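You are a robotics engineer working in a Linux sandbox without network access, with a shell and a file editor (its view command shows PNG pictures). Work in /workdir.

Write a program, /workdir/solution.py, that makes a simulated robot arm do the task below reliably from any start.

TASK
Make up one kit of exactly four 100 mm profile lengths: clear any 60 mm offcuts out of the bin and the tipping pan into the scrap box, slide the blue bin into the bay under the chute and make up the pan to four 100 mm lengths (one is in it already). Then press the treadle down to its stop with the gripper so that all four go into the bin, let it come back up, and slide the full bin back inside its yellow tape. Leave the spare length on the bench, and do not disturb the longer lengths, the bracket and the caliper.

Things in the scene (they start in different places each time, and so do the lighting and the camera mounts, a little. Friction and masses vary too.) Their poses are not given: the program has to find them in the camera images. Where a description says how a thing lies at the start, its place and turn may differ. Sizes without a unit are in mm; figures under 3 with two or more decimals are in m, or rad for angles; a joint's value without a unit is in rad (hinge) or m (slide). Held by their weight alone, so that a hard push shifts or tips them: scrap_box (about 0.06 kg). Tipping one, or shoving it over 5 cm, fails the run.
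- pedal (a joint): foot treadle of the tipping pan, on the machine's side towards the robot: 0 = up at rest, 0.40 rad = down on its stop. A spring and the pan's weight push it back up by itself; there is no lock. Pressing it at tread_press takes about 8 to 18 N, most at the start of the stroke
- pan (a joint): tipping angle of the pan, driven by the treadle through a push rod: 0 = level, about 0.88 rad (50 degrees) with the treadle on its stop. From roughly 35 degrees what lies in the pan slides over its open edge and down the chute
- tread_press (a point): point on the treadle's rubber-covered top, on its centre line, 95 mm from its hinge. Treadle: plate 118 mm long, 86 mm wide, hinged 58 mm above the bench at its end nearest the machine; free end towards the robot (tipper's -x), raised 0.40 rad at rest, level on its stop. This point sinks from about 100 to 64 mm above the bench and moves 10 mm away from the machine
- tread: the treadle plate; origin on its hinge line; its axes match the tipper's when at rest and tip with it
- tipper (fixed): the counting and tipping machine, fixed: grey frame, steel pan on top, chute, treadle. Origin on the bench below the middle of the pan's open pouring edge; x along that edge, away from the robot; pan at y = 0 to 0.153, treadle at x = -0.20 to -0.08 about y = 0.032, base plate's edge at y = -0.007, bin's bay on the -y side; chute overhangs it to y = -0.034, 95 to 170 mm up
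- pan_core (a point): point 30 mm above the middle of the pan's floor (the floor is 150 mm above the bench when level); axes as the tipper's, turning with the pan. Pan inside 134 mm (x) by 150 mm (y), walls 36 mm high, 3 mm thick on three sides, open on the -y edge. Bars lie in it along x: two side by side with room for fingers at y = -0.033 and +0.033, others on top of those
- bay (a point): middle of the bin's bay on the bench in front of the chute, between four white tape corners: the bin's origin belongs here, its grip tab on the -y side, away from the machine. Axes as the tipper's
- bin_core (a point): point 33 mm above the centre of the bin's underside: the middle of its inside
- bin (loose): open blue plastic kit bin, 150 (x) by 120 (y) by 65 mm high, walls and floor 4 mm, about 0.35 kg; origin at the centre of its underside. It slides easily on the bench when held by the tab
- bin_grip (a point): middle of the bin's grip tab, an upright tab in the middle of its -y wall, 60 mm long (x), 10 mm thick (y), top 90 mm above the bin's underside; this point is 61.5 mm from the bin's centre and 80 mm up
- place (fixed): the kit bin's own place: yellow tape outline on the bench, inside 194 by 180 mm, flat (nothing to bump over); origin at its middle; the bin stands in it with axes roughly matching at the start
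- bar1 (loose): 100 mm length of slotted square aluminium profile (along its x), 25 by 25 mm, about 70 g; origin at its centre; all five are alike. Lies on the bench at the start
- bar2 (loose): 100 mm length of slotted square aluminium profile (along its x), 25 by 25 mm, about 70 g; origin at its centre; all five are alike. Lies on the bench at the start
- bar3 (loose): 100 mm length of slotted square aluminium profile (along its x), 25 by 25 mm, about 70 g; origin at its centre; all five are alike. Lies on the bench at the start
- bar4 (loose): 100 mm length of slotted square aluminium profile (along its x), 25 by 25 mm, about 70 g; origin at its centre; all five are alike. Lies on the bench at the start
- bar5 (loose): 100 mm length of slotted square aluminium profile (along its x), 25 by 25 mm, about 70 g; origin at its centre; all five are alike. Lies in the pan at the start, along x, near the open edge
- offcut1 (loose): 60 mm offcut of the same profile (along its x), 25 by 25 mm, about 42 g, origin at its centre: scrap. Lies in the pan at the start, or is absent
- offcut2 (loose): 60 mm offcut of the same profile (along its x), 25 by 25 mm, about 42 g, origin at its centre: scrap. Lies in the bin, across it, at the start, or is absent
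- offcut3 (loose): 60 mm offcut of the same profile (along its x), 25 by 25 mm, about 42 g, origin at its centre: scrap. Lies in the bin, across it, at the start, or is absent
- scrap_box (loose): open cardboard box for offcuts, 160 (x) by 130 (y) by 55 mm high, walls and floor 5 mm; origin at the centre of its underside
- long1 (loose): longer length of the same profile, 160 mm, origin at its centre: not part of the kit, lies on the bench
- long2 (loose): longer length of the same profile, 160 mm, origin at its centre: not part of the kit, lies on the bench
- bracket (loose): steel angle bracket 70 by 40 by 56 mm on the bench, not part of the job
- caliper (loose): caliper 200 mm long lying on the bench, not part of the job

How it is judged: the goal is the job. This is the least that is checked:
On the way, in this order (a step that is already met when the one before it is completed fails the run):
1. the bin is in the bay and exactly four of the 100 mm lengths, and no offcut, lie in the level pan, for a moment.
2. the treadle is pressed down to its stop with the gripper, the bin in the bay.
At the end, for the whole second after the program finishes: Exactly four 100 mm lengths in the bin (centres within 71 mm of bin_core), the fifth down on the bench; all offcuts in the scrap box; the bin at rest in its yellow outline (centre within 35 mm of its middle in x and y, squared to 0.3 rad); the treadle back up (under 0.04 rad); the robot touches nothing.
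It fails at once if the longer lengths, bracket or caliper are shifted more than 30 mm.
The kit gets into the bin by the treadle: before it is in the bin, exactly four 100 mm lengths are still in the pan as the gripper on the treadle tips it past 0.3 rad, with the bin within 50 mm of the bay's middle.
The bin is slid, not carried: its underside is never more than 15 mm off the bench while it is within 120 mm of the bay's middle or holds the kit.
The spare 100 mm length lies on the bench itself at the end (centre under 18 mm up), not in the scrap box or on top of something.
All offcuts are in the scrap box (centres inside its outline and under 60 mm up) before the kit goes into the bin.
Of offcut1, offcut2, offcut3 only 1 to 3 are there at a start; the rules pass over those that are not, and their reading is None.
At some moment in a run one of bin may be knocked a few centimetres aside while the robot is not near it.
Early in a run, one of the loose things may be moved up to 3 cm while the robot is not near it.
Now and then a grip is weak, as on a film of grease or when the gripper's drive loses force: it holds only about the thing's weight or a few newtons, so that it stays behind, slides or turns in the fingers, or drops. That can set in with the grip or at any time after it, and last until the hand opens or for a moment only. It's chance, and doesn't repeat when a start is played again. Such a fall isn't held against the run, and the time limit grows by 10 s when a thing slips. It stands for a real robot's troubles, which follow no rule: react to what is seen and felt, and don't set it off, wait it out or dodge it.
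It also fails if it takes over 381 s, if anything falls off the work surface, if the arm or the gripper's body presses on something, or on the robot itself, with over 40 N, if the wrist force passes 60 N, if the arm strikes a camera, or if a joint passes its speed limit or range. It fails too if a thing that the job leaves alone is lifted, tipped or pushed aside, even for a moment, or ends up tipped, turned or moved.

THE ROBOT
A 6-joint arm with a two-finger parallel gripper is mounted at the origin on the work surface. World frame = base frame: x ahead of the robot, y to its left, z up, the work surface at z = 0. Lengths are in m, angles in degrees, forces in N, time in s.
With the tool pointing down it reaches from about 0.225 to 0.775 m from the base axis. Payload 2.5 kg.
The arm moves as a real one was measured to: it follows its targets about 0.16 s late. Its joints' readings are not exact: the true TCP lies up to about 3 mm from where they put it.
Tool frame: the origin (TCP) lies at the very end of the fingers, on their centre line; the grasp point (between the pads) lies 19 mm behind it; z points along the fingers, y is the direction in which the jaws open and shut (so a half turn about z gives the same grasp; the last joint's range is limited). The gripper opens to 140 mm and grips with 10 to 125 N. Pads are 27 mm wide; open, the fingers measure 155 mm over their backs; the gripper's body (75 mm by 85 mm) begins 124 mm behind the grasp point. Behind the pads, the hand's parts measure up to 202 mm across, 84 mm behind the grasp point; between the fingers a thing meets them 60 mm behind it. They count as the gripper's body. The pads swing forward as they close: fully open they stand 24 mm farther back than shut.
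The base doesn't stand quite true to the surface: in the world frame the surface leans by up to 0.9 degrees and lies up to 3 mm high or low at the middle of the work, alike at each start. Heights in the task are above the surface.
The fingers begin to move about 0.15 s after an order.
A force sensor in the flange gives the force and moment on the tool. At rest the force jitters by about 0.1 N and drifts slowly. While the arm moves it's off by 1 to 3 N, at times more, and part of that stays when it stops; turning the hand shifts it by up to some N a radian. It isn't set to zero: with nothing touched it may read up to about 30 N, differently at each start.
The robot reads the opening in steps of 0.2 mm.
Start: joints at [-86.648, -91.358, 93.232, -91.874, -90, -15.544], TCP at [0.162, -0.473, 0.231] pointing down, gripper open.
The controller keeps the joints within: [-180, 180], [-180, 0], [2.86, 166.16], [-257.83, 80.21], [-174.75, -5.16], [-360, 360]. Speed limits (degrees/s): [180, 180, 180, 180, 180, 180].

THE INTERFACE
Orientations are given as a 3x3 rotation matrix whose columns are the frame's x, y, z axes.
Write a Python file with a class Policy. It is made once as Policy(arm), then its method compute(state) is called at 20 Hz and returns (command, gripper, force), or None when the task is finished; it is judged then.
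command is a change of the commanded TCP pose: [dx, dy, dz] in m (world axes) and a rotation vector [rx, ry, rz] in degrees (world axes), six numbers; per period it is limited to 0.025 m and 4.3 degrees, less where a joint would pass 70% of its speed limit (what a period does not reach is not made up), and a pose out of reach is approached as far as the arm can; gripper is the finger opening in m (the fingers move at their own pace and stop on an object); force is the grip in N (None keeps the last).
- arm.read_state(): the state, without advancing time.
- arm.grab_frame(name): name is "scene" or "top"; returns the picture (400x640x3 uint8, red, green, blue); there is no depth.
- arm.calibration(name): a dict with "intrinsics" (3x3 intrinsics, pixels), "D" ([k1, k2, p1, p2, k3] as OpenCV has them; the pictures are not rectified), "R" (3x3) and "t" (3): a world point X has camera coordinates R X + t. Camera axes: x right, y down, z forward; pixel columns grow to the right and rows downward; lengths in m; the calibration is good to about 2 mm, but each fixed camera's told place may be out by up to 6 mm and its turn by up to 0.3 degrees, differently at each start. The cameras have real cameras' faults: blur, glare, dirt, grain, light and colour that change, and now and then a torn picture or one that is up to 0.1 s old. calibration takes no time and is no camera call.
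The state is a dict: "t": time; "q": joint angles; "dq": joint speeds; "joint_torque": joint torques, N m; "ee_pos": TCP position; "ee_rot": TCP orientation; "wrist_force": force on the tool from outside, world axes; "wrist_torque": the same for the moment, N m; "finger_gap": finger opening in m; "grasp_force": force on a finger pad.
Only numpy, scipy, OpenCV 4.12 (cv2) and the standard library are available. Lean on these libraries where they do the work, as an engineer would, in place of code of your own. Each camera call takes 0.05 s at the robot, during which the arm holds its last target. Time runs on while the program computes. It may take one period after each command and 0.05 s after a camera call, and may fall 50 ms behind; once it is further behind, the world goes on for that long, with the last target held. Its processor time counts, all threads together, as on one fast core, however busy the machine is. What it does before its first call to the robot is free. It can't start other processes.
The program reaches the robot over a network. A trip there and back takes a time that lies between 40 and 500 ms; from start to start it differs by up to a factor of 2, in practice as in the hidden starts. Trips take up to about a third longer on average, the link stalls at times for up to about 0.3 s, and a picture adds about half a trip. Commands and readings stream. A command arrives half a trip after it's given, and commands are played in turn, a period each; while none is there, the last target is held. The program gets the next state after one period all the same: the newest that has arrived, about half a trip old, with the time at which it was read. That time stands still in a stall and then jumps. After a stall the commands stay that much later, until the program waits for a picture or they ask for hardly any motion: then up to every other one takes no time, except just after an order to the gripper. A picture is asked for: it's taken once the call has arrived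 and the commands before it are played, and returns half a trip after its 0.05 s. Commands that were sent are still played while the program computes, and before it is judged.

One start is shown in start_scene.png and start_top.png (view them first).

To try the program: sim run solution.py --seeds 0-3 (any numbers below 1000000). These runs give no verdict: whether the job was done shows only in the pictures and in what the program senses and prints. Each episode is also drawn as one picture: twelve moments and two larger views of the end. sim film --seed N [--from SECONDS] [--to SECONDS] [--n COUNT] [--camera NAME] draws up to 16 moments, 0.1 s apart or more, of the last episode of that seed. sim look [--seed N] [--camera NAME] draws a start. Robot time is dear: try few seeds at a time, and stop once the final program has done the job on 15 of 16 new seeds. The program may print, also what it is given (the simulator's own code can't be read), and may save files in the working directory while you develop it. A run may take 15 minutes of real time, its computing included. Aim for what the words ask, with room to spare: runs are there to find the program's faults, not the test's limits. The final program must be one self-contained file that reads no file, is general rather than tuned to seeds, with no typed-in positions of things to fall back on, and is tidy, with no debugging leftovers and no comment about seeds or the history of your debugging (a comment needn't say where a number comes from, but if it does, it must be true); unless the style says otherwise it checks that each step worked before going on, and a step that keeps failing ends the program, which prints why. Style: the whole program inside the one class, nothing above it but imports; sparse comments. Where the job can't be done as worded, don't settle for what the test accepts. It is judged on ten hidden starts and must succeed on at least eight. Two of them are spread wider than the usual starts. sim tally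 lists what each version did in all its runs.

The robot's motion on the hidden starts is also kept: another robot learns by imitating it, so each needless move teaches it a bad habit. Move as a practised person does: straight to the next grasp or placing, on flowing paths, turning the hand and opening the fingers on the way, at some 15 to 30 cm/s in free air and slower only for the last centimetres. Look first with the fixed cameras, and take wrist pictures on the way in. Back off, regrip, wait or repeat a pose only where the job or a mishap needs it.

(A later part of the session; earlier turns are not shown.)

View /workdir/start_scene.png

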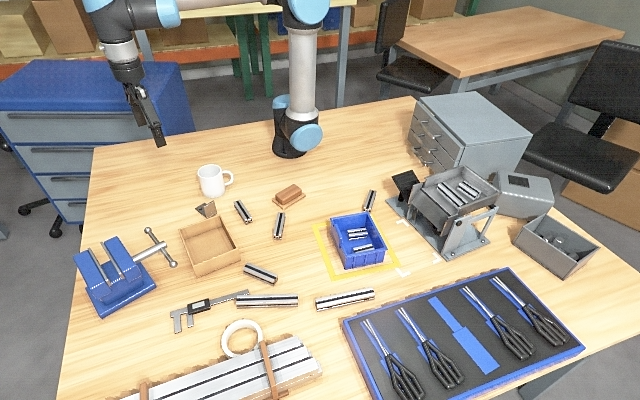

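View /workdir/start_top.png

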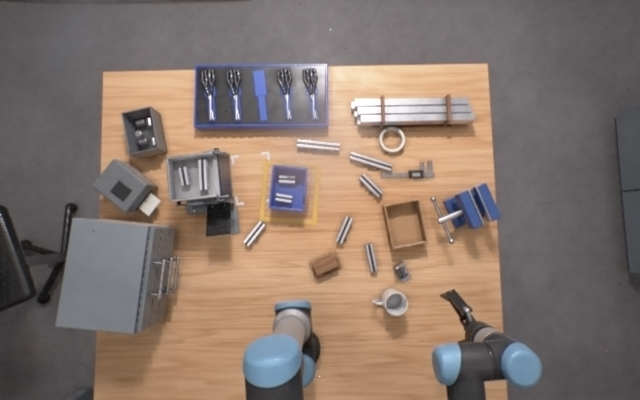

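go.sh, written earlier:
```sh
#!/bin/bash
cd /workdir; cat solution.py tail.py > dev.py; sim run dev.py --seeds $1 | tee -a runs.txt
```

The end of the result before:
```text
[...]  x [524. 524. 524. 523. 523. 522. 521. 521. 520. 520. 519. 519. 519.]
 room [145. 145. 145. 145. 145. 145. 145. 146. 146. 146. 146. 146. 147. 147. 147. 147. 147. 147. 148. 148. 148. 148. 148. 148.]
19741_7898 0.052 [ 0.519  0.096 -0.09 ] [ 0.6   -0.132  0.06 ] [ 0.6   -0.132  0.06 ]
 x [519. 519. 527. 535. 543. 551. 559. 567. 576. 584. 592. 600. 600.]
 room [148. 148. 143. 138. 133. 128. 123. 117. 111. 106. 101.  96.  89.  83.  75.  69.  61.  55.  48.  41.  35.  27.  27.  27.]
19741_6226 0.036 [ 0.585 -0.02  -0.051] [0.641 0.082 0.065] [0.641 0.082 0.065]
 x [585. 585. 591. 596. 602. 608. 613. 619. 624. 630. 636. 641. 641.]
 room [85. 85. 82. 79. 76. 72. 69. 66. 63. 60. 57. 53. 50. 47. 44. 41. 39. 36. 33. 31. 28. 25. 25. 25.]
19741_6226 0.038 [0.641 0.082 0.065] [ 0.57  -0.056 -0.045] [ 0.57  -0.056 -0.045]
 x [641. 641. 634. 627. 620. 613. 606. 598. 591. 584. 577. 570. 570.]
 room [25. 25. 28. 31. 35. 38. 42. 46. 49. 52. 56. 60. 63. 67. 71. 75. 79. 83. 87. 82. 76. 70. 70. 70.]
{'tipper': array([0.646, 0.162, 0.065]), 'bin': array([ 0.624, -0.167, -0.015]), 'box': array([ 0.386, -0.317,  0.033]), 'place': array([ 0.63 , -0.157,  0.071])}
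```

```bash
cd /workdir && export OPENBLAS_NUM_THREADS=1; ./go.sh 9,11,12,13 | grep -v "placed err"
```

```text
seed 9: ran (71.98 s, 1.08 s of it while the program computed)
  peaks (forces smoothed over 0.04 s; joint_speed as a share of its limit): {'wrist_N': 24.91, 'joint_speed': 0.35}
  printed:
    log /workdir/log/run_19978_4912.pkl
    0.6 move_part ('bin', 0.06, [0.66, -0.161, 1.638]) cal [-0.  0.]
    10.7 move_part ('bench', 0.1, [0.523, -0.031, 2.949]) cal [-7.2 -7.1]
    15.6 s: the piece slipped out of the fingers
    16.3 move_part ('bench', 0.1, [0.523, -0.031, 2.949]) cal [-6.9 -6.1]
    22.2 move_part ('bench', 0.1, [0.45, 0.057, 2.892]) cal [-6.7 -5.8]
    29.2 move_part ('bench', 0.1, [0.429, -0.137, 0.679]) cal [-7.3 -5.6]
    37.2 slide_bin  cal [-7.8 -6. ]
    44.1 tip_pan  cal [-7.8 -6.1]
      47.3 bin moved [-34. -34.  30.]
      47.3 bench 0.16 [ 0.736 -0.075  1.803] [-0. -7. 75.]
    47.3 s: the bin was moved out of the bay
    47.3 slide_bin  cal [-8.  -5.8]
    53.1 tip_pan  cal [-7.9 -5.7]
        stop True 0.0607 2.8 18.8
    62.2 slide_bin  cal [-8.1 -5.5]
      70.3 lost []
      70.3 survey True box60 ben100 ben160 ben160
    Done: the kit is in the bin and the bin is in its place.
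seed 11: ran (87.53 s, 3.21 s of it while the program computed)
  peaks (forces smoothed over 0.04 s; joint_speed as a share of its limit): {'wrist_N': 28.2, 'joint_speed': 0.41}
  printed:
    log /workdir/log/run_19978_0421.pkl
    0.6 move_part ('bin', 0.06, [0.519, -0.125, 1.571]) cal [ 0. -0.]
    10.8 move_part ('bin', 0.06, [0.449, -0.124, 1.388]) cal [ 6.5 -1.2]
      19.8 lost [('bench', 0.1, [0.349, -0.233, 3.032])]
      19.8 survey False box60 box60 ben100 ben100 ben100 ben100 pan100 ben160 ben160
      19.8 bench 0.1 [ 0.349 -0.233  3.032] lost
    19.8 s: things are not where they were
      22.6 lost [('bench', 0.1, [0.349, -0.233, 3.032])]
      22.6 survey True box60 box60 ben100 ben100 ben100 ben100 pan100 ben160 ben160
    22.6 move_part ('pan', 0.1, [0.552, 0.32, 1.384]) cal [ 6.2 -1.4]
      31.4 bin moved [-14.  32. -12.]
    31.4 move_part ('bench', 0.1, [0.506, 0.097, 0.167]) cal [ 6.4 -1.2]
    38.2 move_part ('bench', 0.1, [0.441, 0.028, 0.142]) cal [ 6.6 -0.8]
      41.8 lost [('bench', 0.1, [0.351, -0.233, 3.035])]
      41.8 survey False box60 box60 ben100 ben100 pan100 pan100 ben160 ben160
      41.8 bench 0.1 [ 0.351 -0.233  3.035] lost
      45.9 lost [('bench', 0.1, [0.351, -0.233, 3.035])]
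      45.9 survey False box60 box60 ben100 ben100 pan100 pan100 pan100^ ben160 ben160
      45.9 bench 0.1 [ 0.351 -0.233  3.035] lost
    45.9 s: things are not where they were
      51.6 lost [('bench', 0.1, [0.351, -0.233, 3.035])]
      51.6 survey False box60 box60 ben100 ben100 pan100 pan100 pan100^ ben160 ben160
      51.6 bench 0.1 [ 0.351 -0.233  3.035] lost
      52.7 lost [('bench', 0.1, [0.351, -0.233, 3.035])]
      52.7 survey False box60 box60 ben100 ben100 pan100 pan100 pan100^ ben160 ben160
      52.7 bench 0.1 [ 0.351 -0.233  3.035] lost
    52.7 s: a piece cannot be seen (bench); going on with the rest
    52.7 move_part ('bench', 0.1, [0.485, -0.356, 2.743]) cal [ 6.6 -0.4]
    61.4 slide_bin  cal [ 6.6 -0.4]
    68.8 tip_pan  cal [ 6.7 -0.5]
        stop True 0.0604 2.5 16.9
    77.6 slide_bin  cal [ 6.7 -0.4]
      85.8 lost []
      85.8 survey True box60 box60 ben100 ben160 ben160
    Done: the kit is in the bin and the bin is in its place.
seed 12: stopped at 41.68 s: the force at the wrist passed 60 N (41.68 s, 1.35 s of it while the program computed)
  peaks (forces smoothed over 0.04 s; joint_speed as a share of its limit): {'wrist_N': 63.0, 'joint_speed': 0.39}
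  printed:
    log /workdir/log/run_19980_1337.pkl
    0.7 move_part ('bin', 0.06, [0.632, 0.058, 1.581]) cal [ 0. -0.]
      12.5 bin moved [18. 33. 42.]
    12.5 move_part ('pan', 0.06, [0.51, 0.342, 0.089]) cal [ 1.9 -1.9]
    23.1 move_part ('bench', 0.1, [0.447, 0.141, 2.356]) cal [ 1.7 -2.6]
    31.6 move_part ('bench', 0.1, [0.463, -0.021, 1.464]) cal [ 1.4 -2.7]
      35.8 lost [('pan', 0.1, [0.533, 0.339, -0.09])]
      35.8 survey True box60 box60 ben100 ben100 pan100 pan100 ben160 ben160
      35.8 pan 0.1 [ 0.533  0.339 -0.09 ] [ -22.   14. 3000.]
    40.2 move_part ('pan', 0.1, [0.51, 0.353, 2.91]) cal [ 1.7 -3.2]
seed 13: stopped at 92.23 s: the force at the wrist passed 60 N (92.23 s, 1.31 s of it while the program computed)
  peaks (forces smoothed over 0.04 s; joint_speed as a share of its limit): {'wrist_N': 61.02, 'joint_speed': 0.43}
  printed:
    log /workdir/log/run_19979_8304.pkl
    0.6 move_part ('bin', 0.06, [0.52, -0.084, 1.596]) cal [0. 0.]
    11.2 move_part ('bin', 0.06, [0.59, -0.097, 1.646]) cal [-8.4 -7.9]
    20.1 move_part ('bench', 0.1, [0.477, 0.134, 2.139]) cal [-8.  -8.2]
    28.4 move_part ('bench', 0.1, [0.392, -0.201, 0.511]) cal [-8.4 -8.6]
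    37.4 move_part ('bench', 0.1, [0.602, -0.284, 1.632]) cal [-8.9 -9. ]
    47.1 slide_bin  cal [-9.  -9.3]
      51.8 pan 0.1 [ 0.653  0.277 -0.059] [-4. -0. 10.]
    54.3 tip_pan  cal [-8.9 -9.3]
      57.5 bin moved [ 7. -7. 56.]
        stop True 0.0606 2.9 16.2
    63.5 slide_bin  cal [-8.9 -9.5]
      66.4 bin moved [  9. -44.  12.]
      72.5 lost []
    72.5 s: a length of the kit is not in the bin
      72.5 survey True box60 box60 ben100 ben100 ben160 ben160
    72.5 move_part ('bench', 0.1, [0.451, -0.242, 0.87]) cal [-8.8 -9.4]
    80.1 slide_bin  cal [-9.1 -9.7]
    87.8 tip_pan  cal [-9.  -9.8]
      89.5 bin moved [  4.  -7. -20.]
seed 9 drawn, picture: /workdir/pics/film_47_9.png
seed 11 drawn, picture: /workdir/pics/film_47_11.png
seed 12 drawn, picture: /workdir/pics/film_47_12.png
seed 13 drawn, picture: /workdir/pics/film_47_13.png
4 run
```

```bash
cd /workdir && export OPENBLAS_NUM_THREADS=1; python3 lg.py ov 19980_1337 31.4 35.7 40.1; cp pics/a.png pics/c.png; python3 lg.py tr 19980_1337 27.5 31.6 2;echo; python3 lg.py tr 19980_1337 39.5 42 1;  python3 lg.py ov 19979_8304 57.4 66.3 72.4 89.4
```

View /workdir/pics/c.png

View /workdir/pics/a.png

```text
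31.625
35.8083
40.2083
27.83 [459.4 127.3  12.8] [459.5 127.3   9.1] [ 4.6 15.9 -2. ] [-0.76  0.34  0.47] [-0.79  0.  ] [0. 0.] 0 24.3 13.1
27.93 [459.4 127.3  23.7] [459.5 127.3   9.1] [ 4.9 16.  -2. ] [-0.74  0.33  0.46] [-0.79  0.  ] [0. 0.] 0 24.3 13.1
28.03 [459.4 127.3  41.5] [459.5 127.3   9.1] [ 4.7 16.  -2.1] [-0.75  0.32  0.46] [-0.79  0.  ] [0. 0.] 0 24.3 13.1
28.13 [459.4 127.3  66.4] [459.3 127.3   9.4] [ 4.9 15.7 -5.1] [-0.78  0.3   0.46] [-0.79  0.  ] [-0.  0.] 0 24.3 12.9
28.24 [459.4 127.3  94.4] [459.1 127.3  13. ] [ 4.7 15.1 -5.8] [-0.78  0.34  0.46] [-0.79  0.  ] [-0.  0.] 0 24.3 12.9
28.34 [459.4 127.3 122.4] [459.2 127.3  22.3] [ 4.9 15.  -4.9] [-0.78  0.36  0.43] [-0.79  0.  ] [-0.  0.] 0 24.3 12.9
28.43 [459.4 127.3 150.4] [459.3 127.3  35.8] [ 5.2 15.7 -5.2] [-0.81  0.36  0.45] [-0.79  0.  ] [-0.  0.] 0 24.3 12.9
28.52 [459.4 127.4 178.4] [459.6 127.3  54.7] [ 4.  15.1 -5.8] [-0.77  0.37  0.45] [-0.79  0.  ] [-0.  0.] 0 24.3 12.9
28.62 [460.1 129.6 206.1] [460.  127.3  79.9] [ 4.8 15.1 -4.7] [-0.75  0.33  0.43] [-0.78  0.  ] [-0.  0.] 0 24.3 12.9
28.70 [461.7 135.7 227.5] [460.1 127.3  98.4] [ 4.  16.7 -6.6] [-0.76  0.38  0.45] [-0.76  0.  ] [-0. -0.] 0 24.3 12.9
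28.83 [464.4 145.4 238.4] [460.2 127.3 133.2] [ 5.7 16.3 -5. ] [-0.8   0.37  0.46] [-0.73  0.  ] [-0. -0.] 0 24.3 12.9
28.93 [468.8 161.2 243.2] [460.3 127.4 158.4] [ 4.1 15.8 -4.7] [-0.8   0.35  0.46] [-0.67  0.  ] [-0. -0.] 0 24.3 12.9
29.02 [474.6 182.4 246. ] [460.6 128.4 183.8] [ 4.8 14.6 -4.1] [-0.82  0.37  0.46] [-0.6  0. ] [-0. -0.] 0 24.3 12.9
29.12 [480.8 204.5 246.9] [461.6 131.9 208.9] [ 4.4 15.8 -3.8] [-0.85  0.39  0.43] [-0.53  0.  ] [ 0. -0.] 0 24.3 12.9
29.22 [486.9 226.7 247. ] [463.4 138.9 226.8] [ 3.9 13.8 -3.1] [-0.88  0.38  0.42] [-0.46  0.  ] [ 0. -0.] 0 24.3 12.9
29.33 [493.  248.8 247. ] [467.  152.8 238.3] [ 5.  14.1 -4.8] [-0.88  0.39  0.38] [-0.39  0.  ] [ 0. -0.] 0 24.3 12.9
29.41 [499.1 271.  247. ] [470.5 165.6 242.4] [ 5.  14.6 -3.7] [-0.85  0.38  0.38] [-0.31  0.  ] [ 0. -0.] 0 24.3 12.9
29.51 [505.2 293.2 247. ] [476.1 185.6 245.4] [ 3.6 15.1 -4. ] [-0.81  0.32  0.37] [-0.24  0.  ] [ 0. -0.] 0 24.3 12.9
29.63 [511.2 314.7 243.6] [483.5 212.5 246.8] [ 5.2 13.4 -5.4] [-0.78  0.32  0.29] [-0.17  0.  ] [ 0. -0.] 0 24.3 12.9
29.73 [515.4 330.  233.7] [489.6 234.6 247.1] [ 5.3 15.7 -5.6] [-0.78  0.34  0.25] [-0.12  0.  ] [-0. -0.] 0 24.3 12.9
29.84 [517.6 337.8 218. ] [496.2 258.5 247.2] [ 4.5 14.8 -3.1] [-0.79  0.32  0.2 ] [-0.1  0. ] [-0. -0.] 0 24.3 12.9
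29.94 [518.  339.4 198.1] [502.3 280.7 247.1] [ 5.8 13.2 -4.5] [-0.77  0.31  0.17] [-0.09  0.  ] [-0. -0.] 0 24.3 12.9
30.02 [518.  339.4 184.1] [507.4 298.8 245.5] [ 6.1 16.7 -5.2] [-0.74  0.29  0.13] [-0.09  0.  ] [0. 0.] 0 24.3 12.9
30.07 [518.  339.4 177.2] [509.7 307.1 243.5] [ 5.6 15.5 -4.2] [-0.67  0.25  0.1 ] [-0.09  0.  ] [0. 0.] 0 24.3 12.9
30.24 [518.  339.4 172.7] [516.2 331.5 224.9] [ 6.3 15.6 -5.1] [-0.62  0.26  0.06] [-0.09  0.  ] [0. 0.] 0 24.3 12.9
30.32 [518.  339.4 168.2] [517.3 336.3 211.2] [ 5.5 14.2 -5.8] [-0.68  0.26  0.06] [-0.09  0.  ] [-0.  0.] 0 24.3 12.9
30.42 [518.  339.4 163.7] [517.8 338.4 197.4] [ 5.  14.  -4.3] [-0.76  0.28  0.05] [-0.09  0.  ] [-0. -0.] 0 24.3 12.9
30.49 [518.  339.4 160.7] [518.1 339.  188.4] [ 6.4 14.7  0.2] [-0.85  0.06  0.07] [-0.09  0.  ] [-0. -0.] 0 24.3 12.4
30.62 [518.  339.4 160.5] [518.4 339.3 178.7] [ 7.2 14.4 -0.4] [-0.9  -0.26  0.05] [-0.09  0.  ] [0. 0.] 0 24.3 12.7
30.71 [518.  339.4 160.5] [518.4 339.4 173.7] [ 7.4 15.2  0.2] [-0.93 -0.13  0.07] [-0.09  0.  ] [0. 0.] 38 24.3 12.9
30.82 [518.  339.4 161.5] [519.  339.7 169.7] [ 3.8 14.8 26.8] [-1.23  0.92  0.08] [-0.09  0.  ] [0. 0.] 38 24.3 15.5

40.27 [531.2 274.4 189.3] [531.2 274.4 185.5] [ 5.6 17.3 -3.6] [-0.65  0.18 -0.12] [2.99 0.  ] [ 0. -0.] 38 38.1 0.0
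40.33 [531.2 274.4 193.9] [531.2 274.4 185.5] [ 5.7 17.3 -3.8] [-0.64  0.17 -0.12] [2.99 0.  ] [ 0. -0.] 38 38.1 0.0
40.39 [531.2 274.4 200.2] [531.2 274.4 185.5] [ 5.8 17.3 -3.9] [-0.66  0.18 -0.12] [2.99 0.  ] [0. 0.] 38 38.1 0.0
40.44 [531.2 274.4 208.2] [531.2 274.4 185.5] [ 5.8 17.3 -3.8] [-0.64  0.19 -0.12] [2.99 0.  ] [ 0. -0.] 38 38.1 0.0
40.48 [531.2 274.5 217.9] [531.2 274.4 185.5] [ 5.8 17.1 -3.9] [-0.65  0.19 -0.11] [2.99 0.  ] [ 0. -0.] 38 38.1 0.0
40.53 [530.8 276.3 226.6] [531.2 274.4 185.5] [ 5.8 17.  -3.6] [-0.63  0.21 -0.1 ] [2.99 0.  ] [-0. -0.] 38 38.1 0.0
40.58 [529.8 279.9 233.4] [531.2 274.4 185.9] [ 5.5 17.4 -3.5] [-0.69  0.19 -0.12] [2.99 0.  ] [-0. -0.] 35 38.1 0.0
40.63 [528.4 285.5 238.6] [531.1 274.4 187.1] [ 5.8 17.3 -4.1] [-0.67  0.18 -0.13] [2.98 0.  ] [-0. -0.] 35 38.1 0.0
40.69 [526.4 293.4 242.3] [531.1 274.4 190. ] [ 5.8 17.8 -4.7] [-0.64  0.18 -0.12] [2.97 0.  ] [-0. -0.] 35 38.1 0.0
40.73 [523.9 303.4 244.5] [531.1 274.4 193.4] [ 6.2 17.4 -5.4] [-0.63  0.21 -0.11] [2.96 0.  ] [-0. -0.] 35 38.1 0.0
40.78 [520.9 315.2 244.9] [531.1 274.4 198.8] [ 5.5 17.4 -5.8] [-0.65  0.19 -0.11] [2.95 0.  ] [-0. -0.] 35 38.1 0.0
40.83 [518.1 326.  243.5] [531.3 274.5 204.3] [ 5.2 17.  -4.1] [-0.64  0.15 -0.13] [2.94 0.  ] [-0. -0.] 35 38.1 0.0
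40.88 [515.9 334.8 240. ] [531.4 274.7 210.6] [ 6.5 17.  -5.5] [-0.68  0.19 -0.11] [2.93 0.  ] [-0. -0.] 35 38.1 0.0
40.92 [514.2 341.4 234.7] [531.2 275.3 215.9] [ 5.7 16.8 -3.7] [-0.7   0.16 -0.13] [2.92 0.  ] [-0. -0.] 35 38.1 0.0
40.96 [512.9 346.4 227.6] [530.9 276.6 221.4] [ 6.6 16.7 -3.6] [-0.76  0.16 -0.12] [2.92 0.  ] [-0. -0.] 35 38.1 0.0
41.02 [512.1 349.7 218.4] [530.1 280.1 228.8] [ 7.3 16.9 -3.7] [-0.76  0.15 -0.11] [2.91 0.  ] [ 0. -0.] 35 35.7 0.0
41.08 [511.6 351.3 207.4] [528.7 286.  234.9] [ 6.7 16.1 -3.5] [-0.77  0.14 -0.13] [2.91 0.  ] [0. 0.] 35 34.9 0.0
41.13 [511.6 351.5 197.4] [526.6 294.5 239.4] [ 6.1 16.1 -3.3] [-0.78  0.15 -0.14] [2.91 0.  ] [0. 0.] 35 34.9 0.0
41.18 [511.6 351.5 189.3] [524.4 303.6 241.7] [ 6.1 16.2 -3.8] [-0.7   0.18 -0.13] [2.91 0.  ] [0. 0.] 35 34.9 0.0
41.23 [511.6 351.5 182.9] [522.3 311.6 242.3] [ 5.5 15.4 -2.2] [-0.62  0.2  -0.13] [2.91 0.  ] [0. 0.] 35 34.9 0.0
41.27 [511.6 351.5 178.3] [520.  321.  241.5] [ 5.9 17.1 -2.6] [-0.58  0.23 -0.14] [2.91 0.  ] [0. 0.] 35 34.9 0.0
41.34 [511.6 351.5 175.6] [517.1 331.9 237.5] [ 4.8 18.3 -1.7] [-0.52  0.21 -0.14] [2.91 0.  ] [0. 0.] 35 34.9 0.0
41.38 [511.6 351.5 173.3] [515.6 337.5 233.3] [ 5.3 18.4 -3.2] [-0.53  0.22 -0.15] [2.91 0.  ] [0. 0.] 31 34.9 0.0
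41.44 [511.6 351.5 171.1] [514.1 343.5 225.3] [ 5.5 18.2 -2.7] [-0.53  0.22 -0.15] [2.91 0.  ] [0. 0.] 31 34.9 0.0
41.48 [511.6 351.5 168.8] [513.5 346.  219.7] [ 5.3 16.1 -2.3] [-0.52  0.19 -0.16] [2.91 0.  ] [0. 0.] 31 34.9 0.0
41.53 [511.6 351.5 166.6] [512.7 348.7 209.2] [ 5.8 16.4 -4.1] [-0.55  0.2  -0.16] [2.91 0.  ] [0. 0.] 31 34.9 0.0
57.5083
66.425
72.4667
89.5417
```

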